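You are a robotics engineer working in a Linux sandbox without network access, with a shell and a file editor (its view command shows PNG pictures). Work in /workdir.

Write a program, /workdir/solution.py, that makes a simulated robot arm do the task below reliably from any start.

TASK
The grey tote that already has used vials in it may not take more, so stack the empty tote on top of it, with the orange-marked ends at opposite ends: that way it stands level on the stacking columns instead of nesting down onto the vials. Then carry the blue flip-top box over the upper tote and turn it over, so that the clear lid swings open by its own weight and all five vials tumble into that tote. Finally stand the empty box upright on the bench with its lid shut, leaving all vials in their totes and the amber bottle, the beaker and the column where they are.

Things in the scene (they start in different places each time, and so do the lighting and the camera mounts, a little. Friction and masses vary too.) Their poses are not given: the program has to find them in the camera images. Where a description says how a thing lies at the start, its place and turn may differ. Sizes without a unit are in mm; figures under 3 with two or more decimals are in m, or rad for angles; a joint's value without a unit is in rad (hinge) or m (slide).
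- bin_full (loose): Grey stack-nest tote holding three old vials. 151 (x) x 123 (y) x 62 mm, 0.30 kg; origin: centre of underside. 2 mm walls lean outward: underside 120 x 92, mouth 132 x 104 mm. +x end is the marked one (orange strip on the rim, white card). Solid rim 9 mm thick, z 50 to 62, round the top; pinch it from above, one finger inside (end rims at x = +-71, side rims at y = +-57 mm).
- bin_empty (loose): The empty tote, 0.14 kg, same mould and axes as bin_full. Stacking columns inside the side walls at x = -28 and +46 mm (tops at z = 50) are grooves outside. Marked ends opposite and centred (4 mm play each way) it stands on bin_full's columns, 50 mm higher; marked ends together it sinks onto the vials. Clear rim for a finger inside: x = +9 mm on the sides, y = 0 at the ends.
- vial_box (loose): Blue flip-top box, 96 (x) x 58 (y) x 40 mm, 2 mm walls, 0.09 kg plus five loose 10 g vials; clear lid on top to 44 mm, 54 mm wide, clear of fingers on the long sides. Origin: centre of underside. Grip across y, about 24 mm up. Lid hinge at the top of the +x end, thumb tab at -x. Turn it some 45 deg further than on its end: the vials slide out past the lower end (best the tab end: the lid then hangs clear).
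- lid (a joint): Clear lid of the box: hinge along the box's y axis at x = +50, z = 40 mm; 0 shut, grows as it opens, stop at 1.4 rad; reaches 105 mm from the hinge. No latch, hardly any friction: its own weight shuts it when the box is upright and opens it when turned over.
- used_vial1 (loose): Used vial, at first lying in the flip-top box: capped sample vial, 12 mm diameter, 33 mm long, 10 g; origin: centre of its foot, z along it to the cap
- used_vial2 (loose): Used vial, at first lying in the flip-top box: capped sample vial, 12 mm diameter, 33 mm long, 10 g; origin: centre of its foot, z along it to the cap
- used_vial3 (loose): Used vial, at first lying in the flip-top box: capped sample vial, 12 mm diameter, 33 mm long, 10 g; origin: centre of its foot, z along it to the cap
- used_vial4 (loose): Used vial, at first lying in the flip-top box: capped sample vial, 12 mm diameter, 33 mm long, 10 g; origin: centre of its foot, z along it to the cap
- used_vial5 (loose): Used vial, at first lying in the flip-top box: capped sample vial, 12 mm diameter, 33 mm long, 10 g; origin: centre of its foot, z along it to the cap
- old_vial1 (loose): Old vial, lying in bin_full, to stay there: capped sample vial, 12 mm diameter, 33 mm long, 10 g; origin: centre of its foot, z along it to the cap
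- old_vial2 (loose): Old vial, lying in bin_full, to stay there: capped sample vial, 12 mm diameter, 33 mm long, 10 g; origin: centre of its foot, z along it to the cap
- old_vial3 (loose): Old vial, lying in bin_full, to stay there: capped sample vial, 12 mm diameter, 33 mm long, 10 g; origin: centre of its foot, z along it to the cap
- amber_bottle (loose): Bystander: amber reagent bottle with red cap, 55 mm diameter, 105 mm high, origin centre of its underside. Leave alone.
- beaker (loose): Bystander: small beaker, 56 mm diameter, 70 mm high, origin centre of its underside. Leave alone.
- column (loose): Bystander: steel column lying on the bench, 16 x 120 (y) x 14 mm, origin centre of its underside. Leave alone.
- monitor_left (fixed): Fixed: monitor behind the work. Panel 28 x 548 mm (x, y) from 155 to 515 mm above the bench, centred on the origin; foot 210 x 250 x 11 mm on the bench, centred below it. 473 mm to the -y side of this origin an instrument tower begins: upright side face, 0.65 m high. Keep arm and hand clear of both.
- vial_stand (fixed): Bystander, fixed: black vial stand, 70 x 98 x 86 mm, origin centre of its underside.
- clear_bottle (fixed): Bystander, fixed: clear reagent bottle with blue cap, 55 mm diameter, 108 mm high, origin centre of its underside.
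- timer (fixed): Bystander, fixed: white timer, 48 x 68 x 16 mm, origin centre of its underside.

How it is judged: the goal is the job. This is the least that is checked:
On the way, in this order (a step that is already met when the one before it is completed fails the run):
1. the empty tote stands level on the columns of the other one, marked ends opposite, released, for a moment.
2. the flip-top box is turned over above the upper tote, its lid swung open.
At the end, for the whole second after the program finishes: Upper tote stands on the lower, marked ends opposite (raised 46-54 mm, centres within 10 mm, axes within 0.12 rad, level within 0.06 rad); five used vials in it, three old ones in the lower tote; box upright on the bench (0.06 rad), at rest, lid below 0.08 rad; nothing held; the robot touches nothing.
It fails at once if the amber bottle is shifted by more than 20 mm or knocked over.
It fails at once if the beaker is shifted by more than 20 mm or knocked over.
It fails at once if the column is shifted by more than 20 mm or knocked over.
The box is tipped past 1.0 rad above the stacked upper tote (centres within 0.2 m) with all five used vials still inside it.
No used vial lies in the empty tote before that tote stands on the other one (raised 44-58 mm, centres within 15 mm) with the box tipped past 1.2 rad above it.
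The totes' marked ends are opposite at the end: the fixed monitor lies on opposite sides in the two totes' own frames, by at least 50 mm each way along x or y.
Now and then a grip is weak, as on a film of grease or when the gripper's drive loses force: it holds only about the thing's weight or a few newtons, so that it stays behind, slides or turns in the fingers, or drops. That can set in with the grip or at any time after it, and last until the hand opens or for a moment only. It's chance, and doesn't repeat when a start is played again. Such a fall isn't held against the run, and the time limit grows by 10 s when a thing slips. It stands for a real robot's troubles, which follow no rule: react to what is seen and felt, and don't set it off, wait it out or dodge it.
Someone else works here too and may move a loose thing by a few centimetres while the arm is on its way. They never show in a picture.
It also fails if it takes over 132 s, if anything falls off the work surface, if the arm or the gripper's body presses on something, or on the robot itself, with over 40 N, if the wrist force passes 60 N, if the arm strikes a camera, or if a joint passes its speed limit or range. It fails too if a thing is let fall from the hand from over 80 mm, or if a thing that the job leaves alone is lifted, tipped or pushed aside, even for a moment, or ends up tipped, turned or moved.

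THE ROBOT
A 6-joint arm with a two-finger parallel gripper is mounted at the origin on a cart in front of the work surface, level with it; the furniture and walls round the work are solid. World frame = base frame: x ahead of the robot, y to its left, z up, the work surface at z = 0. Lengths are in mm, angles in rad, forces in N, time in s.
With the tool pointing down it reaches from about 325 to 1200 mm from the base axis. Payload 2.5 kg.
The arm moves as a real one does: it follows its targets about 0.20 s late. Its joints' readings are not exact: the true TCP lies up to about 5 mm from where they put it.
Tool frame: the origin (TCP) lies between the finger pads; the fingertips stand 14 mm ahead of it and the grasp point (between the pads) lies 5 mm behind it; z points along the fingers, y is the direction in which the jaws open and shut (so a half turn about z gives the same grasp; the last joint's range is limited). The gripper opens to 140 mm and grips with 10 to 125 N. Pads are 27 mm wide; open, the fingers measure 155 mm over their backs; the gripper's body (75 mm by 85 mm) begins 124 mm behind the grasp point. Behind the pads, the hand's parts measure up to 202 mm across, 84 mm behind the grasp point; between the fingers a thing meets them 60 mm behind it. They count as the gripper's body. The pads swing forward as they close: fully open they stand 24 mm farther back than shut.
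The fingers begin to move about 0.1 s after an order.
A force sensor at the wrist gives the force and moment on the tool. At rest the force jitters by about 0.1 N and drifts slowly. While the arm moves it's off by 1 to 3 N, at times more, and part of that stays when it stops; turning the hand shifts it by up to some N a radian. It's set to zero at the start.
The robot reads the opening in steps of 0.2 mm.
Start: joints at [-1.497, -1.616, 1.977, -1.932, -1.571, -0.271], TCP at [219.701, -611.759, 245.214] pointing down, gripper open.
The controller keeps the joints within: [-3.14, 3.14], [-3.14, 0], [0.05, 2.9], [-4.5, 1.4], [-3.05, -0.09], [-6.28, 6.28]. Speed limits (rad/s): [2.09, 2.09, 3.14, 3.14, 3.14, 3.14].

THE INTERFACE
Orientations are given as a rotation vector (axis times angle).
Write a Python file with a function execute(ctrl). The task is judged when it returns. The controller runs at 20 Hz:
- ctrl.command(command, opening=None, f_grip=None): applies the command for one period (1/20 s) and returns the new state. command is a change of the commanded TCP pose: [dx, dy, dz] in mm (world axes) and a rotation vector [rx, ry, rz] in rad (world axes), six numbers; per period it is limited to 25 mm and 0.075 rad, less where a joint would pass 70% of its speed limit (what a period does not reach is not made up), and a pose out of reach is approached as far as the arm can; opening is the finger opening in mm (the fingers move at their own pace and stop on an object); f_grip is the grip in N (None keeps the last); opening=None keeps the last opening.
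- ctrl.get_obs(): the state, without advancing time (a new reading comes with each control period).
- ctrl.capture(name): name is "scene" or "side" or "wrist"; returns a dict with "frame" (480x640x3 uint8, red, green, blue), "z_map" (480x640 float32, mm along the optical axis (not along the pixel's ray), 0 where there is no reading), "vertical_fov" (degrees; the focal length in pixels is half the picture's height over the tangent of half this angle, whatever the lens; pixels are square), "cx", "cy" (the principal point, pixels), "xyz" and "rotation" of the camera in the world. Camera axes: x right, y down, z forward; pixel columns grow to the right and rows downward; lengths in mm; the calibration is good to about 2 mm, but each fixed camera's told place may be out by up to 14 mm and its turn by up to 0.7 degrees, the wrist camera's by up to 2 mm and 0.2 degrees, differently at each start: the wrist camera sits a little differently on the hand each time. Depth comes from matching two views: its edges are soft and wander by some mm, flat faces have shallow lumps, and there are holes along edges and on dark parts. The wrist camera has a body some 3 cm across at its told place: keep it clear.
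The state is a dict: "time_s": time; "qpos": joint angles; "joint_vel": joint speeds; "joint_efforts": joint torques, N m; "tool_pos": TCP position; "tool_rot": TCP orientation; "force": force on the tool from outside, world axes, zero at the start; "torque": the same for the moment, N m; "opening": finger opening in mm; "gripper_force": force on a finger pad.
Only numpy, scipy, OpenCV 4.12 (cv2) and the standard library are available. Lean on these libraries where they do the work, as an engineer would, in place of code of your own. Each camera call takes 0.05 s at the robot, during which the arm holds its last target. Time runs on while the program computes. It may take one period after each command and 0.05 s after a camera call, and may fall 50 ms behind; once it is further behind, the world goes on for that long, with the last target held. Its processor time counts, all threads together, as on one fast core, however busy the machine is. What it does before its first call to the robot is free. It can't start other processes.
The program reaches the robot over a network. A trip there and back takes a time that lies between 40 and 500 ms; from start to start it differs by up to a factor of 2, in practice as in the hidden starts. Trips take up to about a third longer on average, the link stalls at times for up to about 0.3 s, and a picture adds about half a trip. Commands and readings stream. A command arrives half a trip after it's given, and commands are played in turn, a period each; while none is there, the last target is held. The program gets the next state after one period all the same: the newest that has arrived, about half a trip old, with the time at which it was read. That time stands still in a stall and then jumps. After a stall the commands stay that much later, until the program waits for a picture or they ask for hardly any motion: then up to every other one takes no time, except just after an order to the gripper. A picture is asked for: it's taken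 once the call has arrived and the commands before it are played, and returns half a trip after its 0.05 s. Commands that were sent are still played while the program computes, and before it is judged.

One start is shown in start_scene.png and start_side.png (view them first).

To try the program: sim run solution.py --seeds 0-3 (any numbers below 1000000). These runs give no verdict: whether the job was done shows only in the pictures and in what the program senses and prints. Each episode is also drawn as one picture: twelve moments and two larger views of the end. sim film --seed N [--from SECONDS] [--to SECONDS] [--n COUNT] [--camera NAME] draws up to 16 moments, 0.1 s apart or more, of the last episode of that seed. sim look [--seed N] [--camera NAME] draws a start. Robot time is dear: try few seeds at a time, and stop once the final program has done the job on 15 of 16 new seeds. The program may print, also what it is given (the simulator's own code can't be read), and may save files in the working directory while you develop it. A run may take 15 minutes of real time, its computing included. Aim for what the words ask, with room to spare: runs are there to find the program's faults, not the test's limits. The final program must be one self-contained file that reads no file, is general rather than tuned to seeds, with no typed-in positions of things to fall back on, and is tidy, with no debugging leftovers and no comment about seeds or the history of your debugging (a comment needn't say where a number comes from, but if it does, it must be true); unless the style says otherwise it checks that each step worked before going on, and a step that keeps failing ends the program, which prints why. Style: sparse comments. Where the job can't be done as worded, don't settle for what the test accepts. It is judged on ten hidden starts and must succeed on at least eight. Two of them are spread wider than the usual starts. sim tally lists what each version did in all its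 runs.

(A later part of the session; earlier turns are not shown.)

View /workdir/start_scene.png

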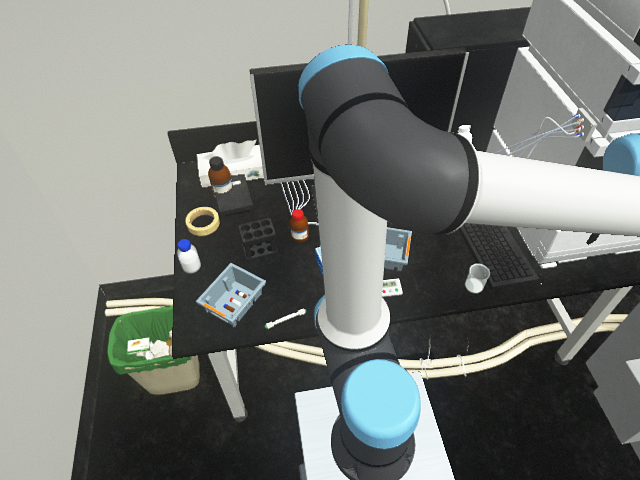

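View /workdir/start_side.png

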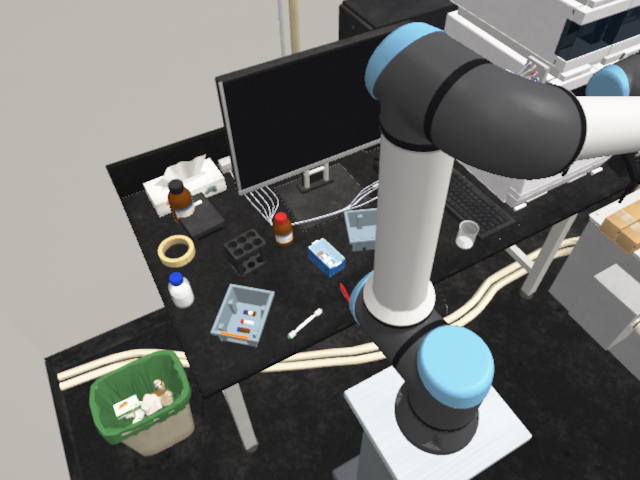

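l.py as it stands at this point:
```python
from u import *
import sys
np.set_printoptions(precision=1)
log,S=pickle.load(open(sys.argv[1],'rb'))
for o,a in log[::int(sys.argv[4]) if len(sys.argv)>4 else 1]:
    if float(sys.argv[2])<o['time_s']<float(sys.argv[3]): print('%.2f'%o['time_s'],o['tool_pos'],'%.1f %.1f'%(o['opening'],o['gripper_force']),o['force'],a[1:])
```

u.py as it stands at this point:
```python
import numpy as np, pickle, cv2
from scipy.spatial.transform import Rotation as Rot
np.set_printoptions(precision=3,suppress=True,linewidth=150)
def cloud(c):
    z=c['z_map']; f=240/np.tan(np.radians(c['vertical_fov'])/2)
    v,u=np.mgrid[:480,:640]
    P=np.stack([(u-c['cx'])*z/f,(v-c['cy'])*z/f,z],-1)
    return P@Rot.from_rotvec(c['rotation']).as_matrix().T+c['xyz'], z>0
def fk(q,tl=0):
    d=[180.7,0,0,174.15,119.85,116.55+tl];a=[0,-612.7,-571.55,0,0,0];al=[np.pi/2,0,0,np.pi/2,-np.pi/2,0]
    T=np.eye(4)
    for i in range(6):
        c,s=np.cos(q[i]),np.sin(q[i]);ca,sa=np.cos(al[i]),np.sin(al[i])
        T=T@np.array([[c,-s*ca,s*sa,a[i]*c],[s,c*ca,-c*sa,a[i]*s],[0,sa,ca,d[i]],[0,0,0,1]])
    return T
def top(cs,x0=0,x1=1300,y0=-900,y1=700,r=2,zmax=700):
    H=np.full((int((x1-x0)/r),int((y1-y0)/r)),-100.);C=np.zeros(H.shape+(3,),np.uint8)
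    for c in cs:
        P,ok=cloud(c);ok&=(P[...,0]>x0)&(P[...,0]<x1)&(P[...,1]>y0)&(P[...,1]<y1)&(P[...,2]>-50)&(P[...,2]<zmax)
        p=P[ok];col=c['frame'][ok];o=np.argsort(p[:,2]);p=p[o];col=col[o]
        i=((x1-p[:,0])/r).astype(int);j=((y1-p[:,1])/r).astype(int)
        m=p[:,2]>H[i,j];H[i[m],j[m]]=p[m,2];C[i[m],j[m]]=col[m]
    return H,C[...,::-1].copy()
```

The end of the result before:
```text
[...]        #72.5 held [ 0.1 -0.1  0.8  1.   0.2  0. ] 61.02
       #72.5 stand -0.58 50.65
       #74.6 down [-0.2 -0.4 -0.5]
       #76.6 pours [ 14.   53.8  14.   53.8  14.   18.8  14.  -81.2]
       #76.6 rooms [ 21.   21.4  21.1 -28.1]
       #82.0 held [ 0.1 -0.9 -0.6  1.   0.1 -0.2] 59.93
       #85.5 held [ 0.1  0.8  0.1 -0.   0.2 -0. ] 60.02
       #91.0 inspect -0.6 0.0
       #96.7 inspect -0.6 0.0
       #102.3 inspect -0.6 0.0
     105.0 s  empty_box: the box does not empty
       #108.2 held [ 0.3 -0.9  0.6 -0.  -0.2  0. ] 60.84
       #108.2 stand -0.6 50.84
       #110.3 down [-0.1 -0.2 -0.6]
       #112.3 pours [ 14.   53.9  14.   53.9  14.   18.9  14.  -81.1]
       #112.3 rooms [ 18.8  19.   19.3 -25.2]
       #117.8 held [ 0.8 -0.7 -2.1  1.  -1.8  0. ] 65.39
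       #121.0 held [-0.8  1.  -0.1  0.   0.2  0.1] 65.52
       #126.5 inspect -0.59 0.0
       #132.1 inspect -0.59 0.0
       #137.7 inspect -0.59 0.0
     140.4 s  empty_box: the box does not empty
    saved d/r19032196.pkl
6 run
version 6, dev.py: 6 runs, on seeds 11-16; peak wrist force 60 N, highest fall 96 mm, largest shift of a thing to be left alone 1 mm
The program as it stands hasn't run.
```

```bash
cd /workdir; sed -n '/^seed 11: /,/saved/p;/^seed 13: /,/#38/p' o.txt | grep -E "seed|locate"; python3 l.py d/r18745714.pkl 17 23 3; cat > v4.py <<'E'
from u import *
import sys
I=[]
for a in sys.argv[1:]:
    f,k=a.split(':');log,S=pickle.load(open('d/r%s.pkl'%f,'rb'))
    for i in k.split(','): s=S[int(i)];I.append(cv2.putText(s['frame'][...,::-1].copy(),'%.1f'%s['obs']['time_s'],(5,20),0,.7,(0,255,255),2))
I+=[I[0]*0]*(-len(I)%3)
cv2.imwrite('m.png',np.vstack([np.hstack(I[k:k+3]) for k in range(0,len(I),3)]))
E
python3 v4.py 18745714:1,5 18841841:6,7,10 18945464:12,13,14,15; grep drawn o.txt
```

View /workdir/m.png

```text
seed 11: stopped at 22.32 s: the force at the wrist passed 60 N (22.32 s, 1.02 s of it while the program computed)
       #10.3 locate empty tote [520.4 -65.8  -0.8 103.9   0.1  -0.2] [1.17, 0.0]
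       #17.4 locate full tote [ 512.2 -310.9   -0.9 -168.7    0.2   -0. ] [2.27, 0.0]
seed 13: ran (90.1 s, 2.34 s of it while the program computed)
       #10.1 locate empty tote [532.  166.7   0.6 164.5   0.4  -0.2] [32.58, 0.0]
       #11.7 locate empty tote [531.9 166.3   0.8 164.4   0.4  -0.1] [0.45, 0.0]
       #19.0 locate full tote [ 574.8 -272.7    1.6   -1.4   -0.6   -0.3] [18.61, 1.58]
       #27.9 locate empty tote [ 590.3 -274.2   52.   178.    26.7    0.1] [13.36, 0.46]
       #30.7 locate empty tote [ 588.9 -274.4   52.5  178.1   26.7    0.1] [1.51, 0.0]
17.43 [ 524.7 -181.4  131.1] 121.4 47.2 [-0.3  0.1 -1.2] ()
17.73 [ 524.7 -181.5  131.1] 121.4 47.3 [-0.1  0.1 -1.5] ()
17.88 [ 524.7 -181.5  131.1] 120.7 57.3 [-0.4  0.2 -1.7] ()
18.05 [ 524.6 -181.4  131.5] 120.7 57.3 [-0.2  0.  -1.9] ()
18.15 [ 524.5 -181.4  134.4] 120.7 57.3 [-0.7 -0.5 -2.3] ()
18.37 [ 524.7 -181.5  161.3] 120.7 57.3 [-0.2  0.  -2. ] ()
18.51 [ 525.1 -181.8  190.1] 120.7 57.3 [-0.9 -0.3 -2. ] ()
18.54 [ 525.2 -181.8  197.2] 120.7 57.3 [-0.2 -0.7 -0.6] ()
18.80 [ 525.3 -182.3  254.2] 120.7 57.3 [-0.2 -0.  -0.1] ()
18.96 [ 525.  -183.1  275. ] 120.7 57.3 [-0.7  0.8 -0.3] ()
19.11 [ 524.2 -189.5  285.3] 120.7 57.3 [-1.1  1.7 -0.3] ()
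19.24 [ 522.6 -206.1  288.6] 120.7 57.3 [-1.3  1.5  0. ] ()
19.42 [ 519.4 -241.1  289.7] 120.7 57.3 [-0.4  1.6 -1.3] ()
19.52 [ 517.2 -265.2  289.8] 120.7 57.3 [-0.9 -0.5 -0.8] ()
19.70 [ 514.  -296.   287.8] 120.7 57.3 [-0.2 -1.2 -0.3] ()
19.85 [ 512.8 -307.5  277.5] 120.7 57.3 [-0.6 -0.6 -1.2] ()
20.01 [ 512.6 -311.   251.8] 120.7 57.3 [-0.1  0.4 -0.7] ()
20.15 [ 512.6 -311.7  220.8] 120.7 57.3 [ 0.9  0.2 -0.8] ()
20.30 [ 512.6 -311.9  185.6] 120.7 57.3 [-0.6 -0.5  0. ] ()
20.46 [ 512.4 -311.7  150.8] 120.7 57.3 [ 0.   0.3 -2.2] ()
20.61 [ 512.1 -311.4  129.9] 120.7 57.3 [-0.7 -0.9 -2.4] ()
20.76 [ 512.  -311.3  121.7] 120.7 57.3 [-0.3  0.2 -1.6] ()
20.92 [ 512.1 -311.5  116.2] 120.7 57.3 [-0.5  0.2 -0.9] ()
21.03 [ 512.1 -311.4  110.1] 120.7 57.3 [-0.5  0.  -0.9] ()
21.22 [ 512.  -311.3  103.1] 120.7 57.3 [ 0.1  0.2 -1.1] ()
21.32 [ 512.  -311.3  101.7] 120.7 57.3 [ 0.2 -0.  -1.3] ()
21.52 [ 512.1 -311.4   99.7] 120.7 57.3 [-0.1 -0.5 -1. ] ()
21.63 [ 512.1 -311.5   97.6] 120.7 57.4 [-0.3 -0.1 -1. ] ()
21.80 [ 512.1 -311.5   93.8] 120.7 57.4 [-0.6 -0.5 -0.8] ()
21.94 [ 512.1 -311.5   90.7] 120.7 58.2 [-1.1  1.1  6. ] ()
22.07 [ 513.1 -312.7   90. ] 120.7 60.8 [-8.1  8.5 40.2] ()
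seed 11 drawn, picture: /workdir/pics/film_24_11.png
seed 12 drawn, picture: /workdir/pics/film_24_12.png
seed 13 drawn, picture: /workdir/pics/film_24_13.png
seed 14 drawn, picture: /workdir/pics/film_24_14.png
seed 15 drawn, picture: /workdir/pics/film_24_15.png
seed 16 drawn, picture: /workdir/pics/film_24_16.png
```

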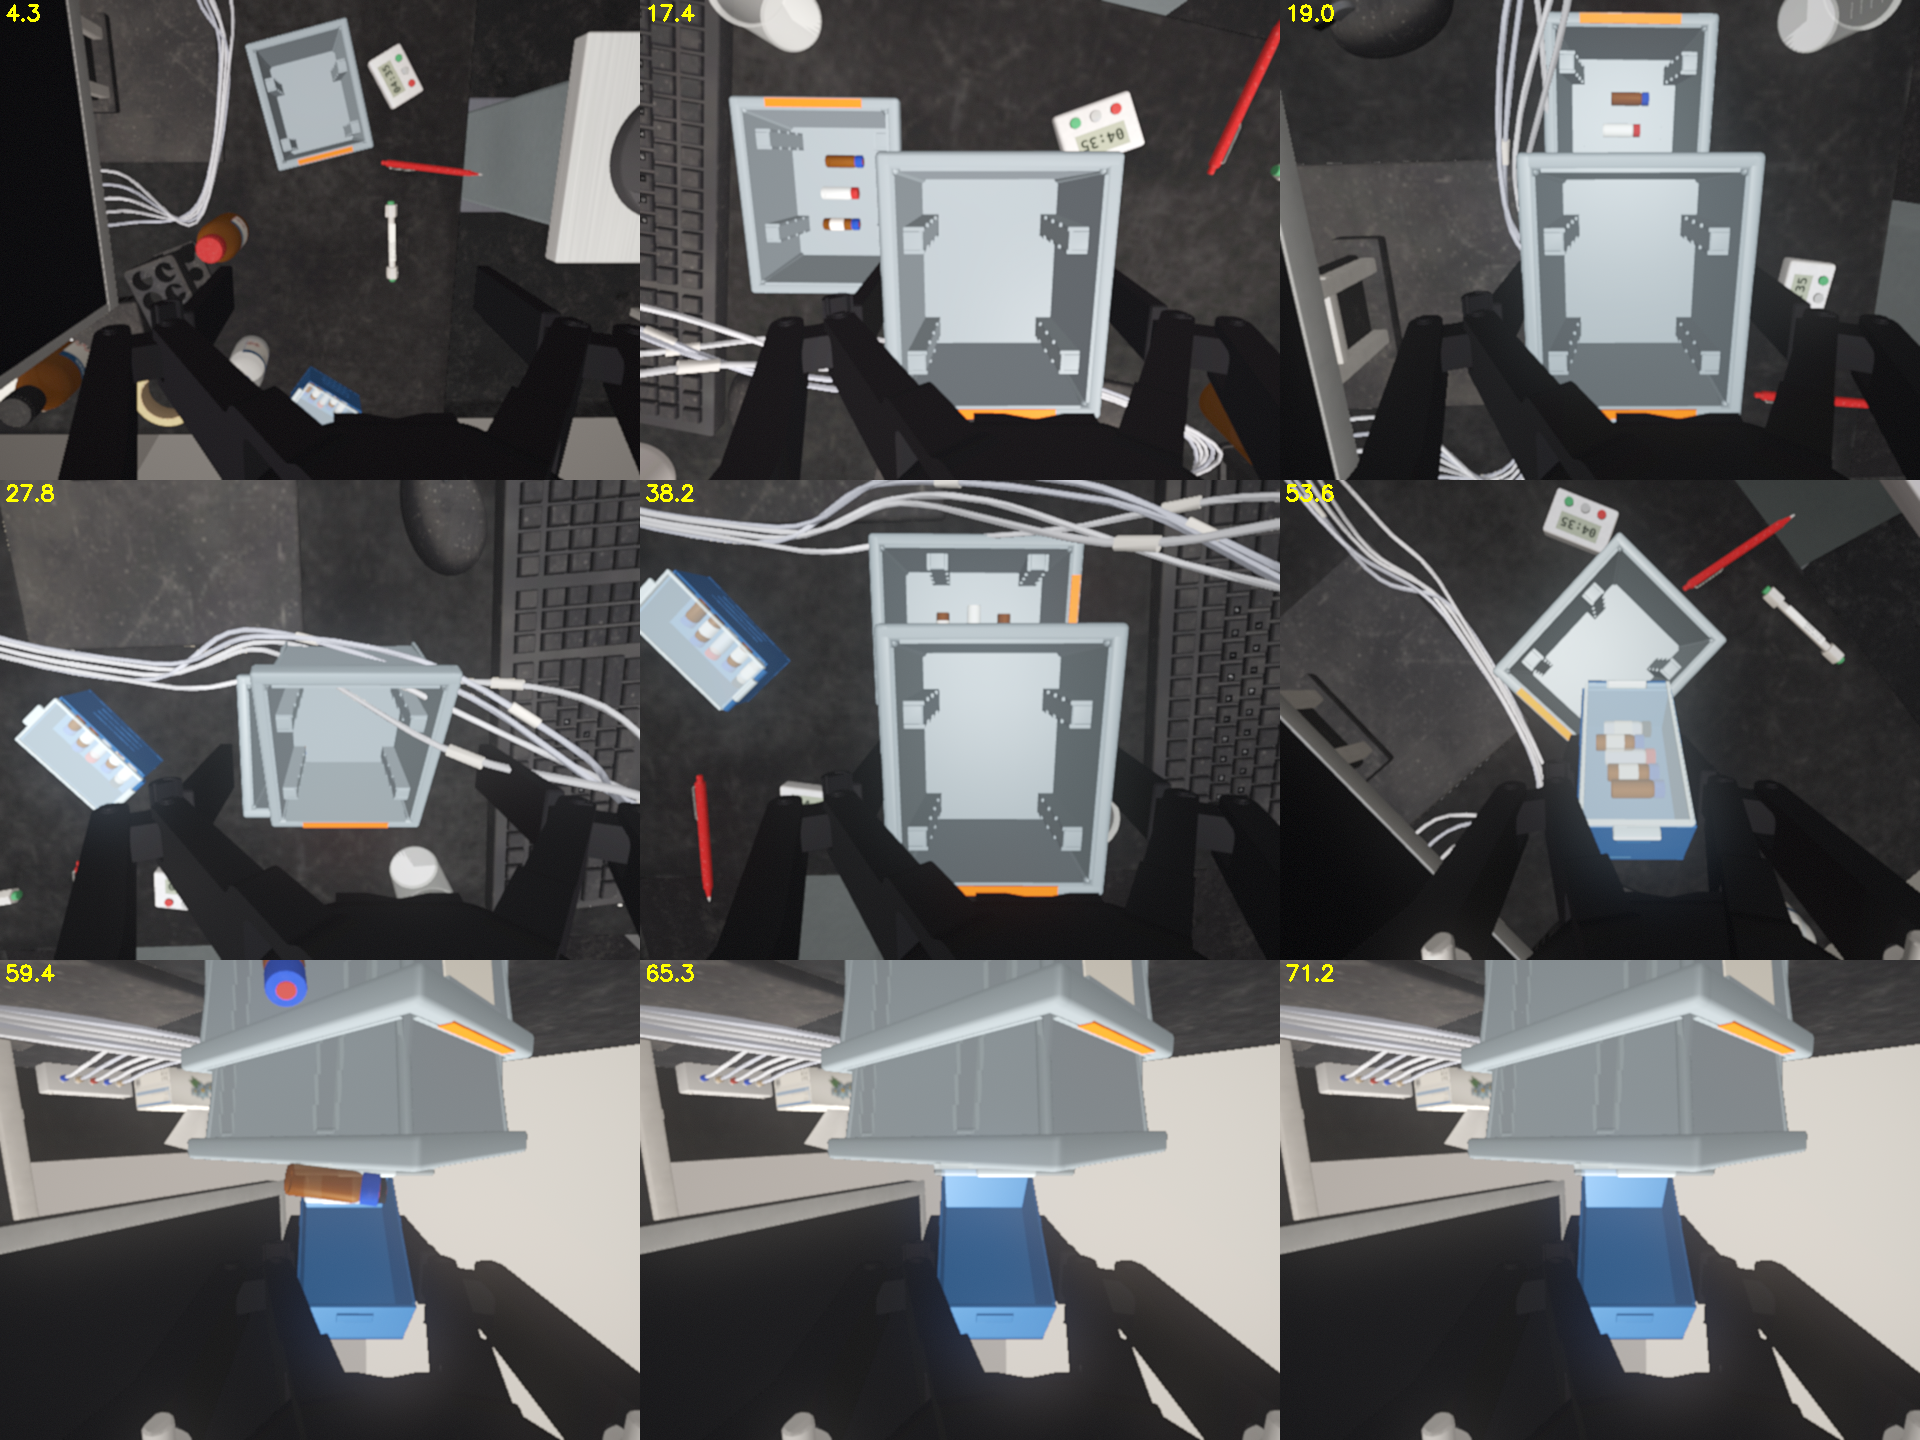

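```bash
cd /workdir; grep -E "^seed .*:|locate box" o.txt | head -40; sim film --seed 11 --from 17.4 --to 22.3 --n 8 --camera wrist; python3 l.py d/r18383246.pkl 22.6 24; python3 l.py d/r18319100.pkl 23.5 24.3
```

View /workdir/pics/film_24_11.png

View /workdir/pics/part_2_11.png

```text
seed 11: stopped at 22.32 s: the force at the wrist passed 60 N (22.32 s, 1.02 s of it while the program computed)
seed 12: stopped at 132.01 s: out of time (132.01 s, 2.04 s of it while the program computed)
       #38.3 locate box [528.4  98.8   0.6   1.   -0.3  -0.1] [2.42, 0.02]
       #50.9 locate box [470.3 120.8  -1.8  46.   -0.4  -0.3] [5.56, 0.01]
       #87.3 locate box [471.6 121.1  -1.9  46.   -0.4  -0.2] [2.92, 0.02]
       #88.9 locate box [472.5 121.5  -1.9  47.   -0.3  -0.3] [0.93, 0.02]
       #125.2 locate box [473.5 121.5  -1.8  47.   -0.3  -0.2] [2.01, 0.02]
       #126.7 locate box [474.3 121.1  -1.9  47.   -0.4  -0.2] [0.83, 0.0]
seed 13: ran (90.1 s, 2.34 s of it while the program computed)
seed 14: ran (67.95 s, 1.68 s of it while the program computed)
       #26.3 locate box [539.8 -32.1   0.4 128.    0.2  -0.2] [2.0, 0.01]
       #40.9 locate box [ 507.9 -156.4   -0.6  121.     0.1   -0.4] [5.24, 0.0]
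       #63.4 locate box [ 509.  -156.1   -0.7  121.     0.2   -0.6] [3.34, 0.01]
seed 15: stopped at 132.01 s: out of time (132.01 s, 1.79 s of it while the program computed)
       #30.4 locate box [462.1 266.7   1.2  62.   -0.2  -0. ] [6.57, 0.01]
       #46.1 locate box [432.8 262.3  -1.7  60.   -0.4  -0.3] [6.71, 0.04]
       #82.0 locate box [435.4 261.   -1.8  60.   -0.4  -0.3] [2.12, 0.04]
       #83.7 locate box [436.1 261.7  -1.8  61.   -0.4  -0.4] [1.01, 0.02]
       #119.5 locate box [439.7 260.9  -1.8  60.   -0.5  -0.2] [3.54, 0.05]
       #121.3 locate box [439.4 260.4  -1.8  60.   -0.4  -0.3] [0.53, 0.0]
seed 16: stopped at 142.01 s: out of time (142.01 s, 1.95 s of it while the program computed)
       #27.0 locate box [468.9 -45.2   0.8  26.   -0.3  -0.2] [3.21, 0.0]
       #42.7 locate box [508.8 -76.1  -1.1 120.   -0.   -0.4] [5.25, 0.02]
       #76.6 locate box [509.1 -73.3  -1.1 120.    0.   -0.4] [2.32, 0.02]
       #78.2 locate box [510.4 -74.7  -1.2 119.    0.   -0.5] [1.88, 0.02]
       #112.3 locate box [510.2 -72.7  -1.2 119.   -0.   -0.4] [1.76, 0.02]
       #113.8 locate box [510.6 -72.6  -1.2 119.   -0.1  -0.4] [0.35, 0.0]
seed 11 drawn, picture: /workdir/pics/film_24_11.png
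seed 12 drawn, picture: /workdir/pics/film_24_12.png
seed 13 drawn, picture: /workdir/pics/film_24_13.png
seed 14 drawn, picture: /workdir/pics/film_24_14.png
seed 15 drawn, picture: /workdir/pics/film_24_15.png
seed 16 drawn, picture: /workdir/pics/film_24_16.png
picture: /workdir/pics/part_2_11.png
22.61 [511.  101.1 105.1] 121.2 47.1 [ 0.3  0.3 -1.2] ()
22.66 [511.  101.1 104.4] 121.2 47.1 [ 0.4  0.2 -1.2] ()
22.68 [511.  101.1 104.2] 121.2 47.1 [-0.   0.2 -1.2] ()
22.73 [511.  101.1 103.8] 121.2 47.1 [-0.1  0.  -1.1] ()
22.78 [511.1 101.1 103.4] 121.2 47.1 [ 0.  -0.2 -1.1] ()
22.79 [511.1 101.1 103.4] 121.2 47.1 [ 0.1 -0.2 -1. ] ()
22.83 [511.1 101.1 103. ] 121.2 47.1 [-0.2 -0.1 -1.1] ()
22.88 [511.1 101.1 102.5] 121.2 47.1 [ 0.   0.1 -0.9] ()
23.02 [511.1 101.1 100.2] 121.2 47.1 [-0.1  0.6 -1.3] ()
23.02 [511.1 101.1 100. ] 121.2 47.1 [ 0.2  0.5 -1.6] ()
23.07 [511.1 101.1  99. ] 121.2 47.1 [-0.2  0.3 -0.9] ()
23.12 [511.1 101.1  98. ] 121.2 47.1 [-0.   0.4 -0.8] ()
23.23 [511.3 101.1  96.3] 121.2 47.6 [-1.   0.5  4.2] ()
23.26 [511.4 101.1  95.7] 121.2 47.6 [-0.5  1.5  5.7] ()
23.31 [511.5 101.2  94.8] 121.2 47.6 [-0.1  1.   4.9] ()
23.36 [511.3 101.   93.5] 121.2 47.3 [ 0.4 -1.  -1. ] ()
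23.39 [511.2 101.1  92.7] 121.2 47.3 [ 0.2 -0.4 -1.1] ()
23.44 [511.1 101.   91.7] 121.2 47.3 [ 0.2 -0.7 -0.8] ()
23.50 [511.1 101.   90.6] 121.2 47.3 [ 0.7 -0.6 -0.8] ()
23.55 [511.1 101.   90. ] 121.2 47.3 [ 0.4 -1.1 -0.8] ()
23.60 [511.1 101.   89.5] 121.2 47.3 [ 0.1 -0.5 -0.9] ()
23.65 [511.1 101.   89.1] 121.2 47.3 [ 0.3 -0.7 -0.9] ()
23.70 [511.1 101.   88.9] 121.2 47.3 [ 0.1 -0.7 -0.8] ()
23.77 [511.1 101.   88.7] 121.2 47.3 [ 0.3 -0.8 -0.9] (140, None)
23.82 [511.1 101.   88.7] 121.2 47.3 [ 0.3 -0.8 -0.8] ()
23.85 [511.1 101.   88.6] 121.2 47.3 [ 0.1 -0.7 -0.9] ()
23.90 [511.1 101.   88.6] 121.2 47.3 [ 0.2 -0.7 -0.9] ()
23.97 [511.1 101.   88.6] 121.2 47.3 [ 0.1 -0.8 -0.7] ()
23.52 [574.3 243.3 105.1] 120.7 57.7 [ 0.2 -0.3 -1.7] ()
23.62 [574.3 243.3 103.7] 120.7 57.7 [ 0.4 -0.2 -1.7] ()
23.62 [574.3 243.3 103.7] 120.7 57.7 [ 0.4 -0.2 -1.7] ()
23.66 [574.3 243.3 103. ] 120.7 57.7 [ 0.4 -0.2 -1.5] ()
23.77 [574.3 243.3 100.7] 120.7 57.9 [-0.4 -0.5  0.2] ()
23.79 [574.4 243.3 100.2] 120.7 58.0 [-0.4  0.3  1.7] ()
23.83 [574.6 243.4  99.4] 120.7 58.1 [0.3 1.5 3.8] ()
23.89 [574.9 243.5  98.3] 120.7 58.3 [1.6 1.4 5.9] ()
23.94 [574.9 243.4  97.1] 120.7 57.7 [-1.5 -1.  -0.7] ()
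24.01 [574.3 243.3  95.1] 120.7 57.7 [ 0.1 -0.2 -1.9] ()
24.06 [574.2 243.3  93.9] 120.7 57.7 [ 0.  -0.2 -1.8] ()
24.10 [574.2 243.3  93.1] 120.7 57.7 [-0.4 -0.4 -1.6] ()
24.14 [574.2 243.3  92.5] 120.7 57.7 [-0.9 -0.7 -1.6] ()
24.18 [574.1 243.3  92. ] 120.7 57.7 [-0.8 -0.8 -1.6] ()
24.23 [574.1 243.3  91.5] 120.7 57.7 [-0.9 -0.7 -1.5] ()
24.29 [574.1 243.3  91.1] 120.7 57.7 [-1.1 -0.7 -1.3] ()
```

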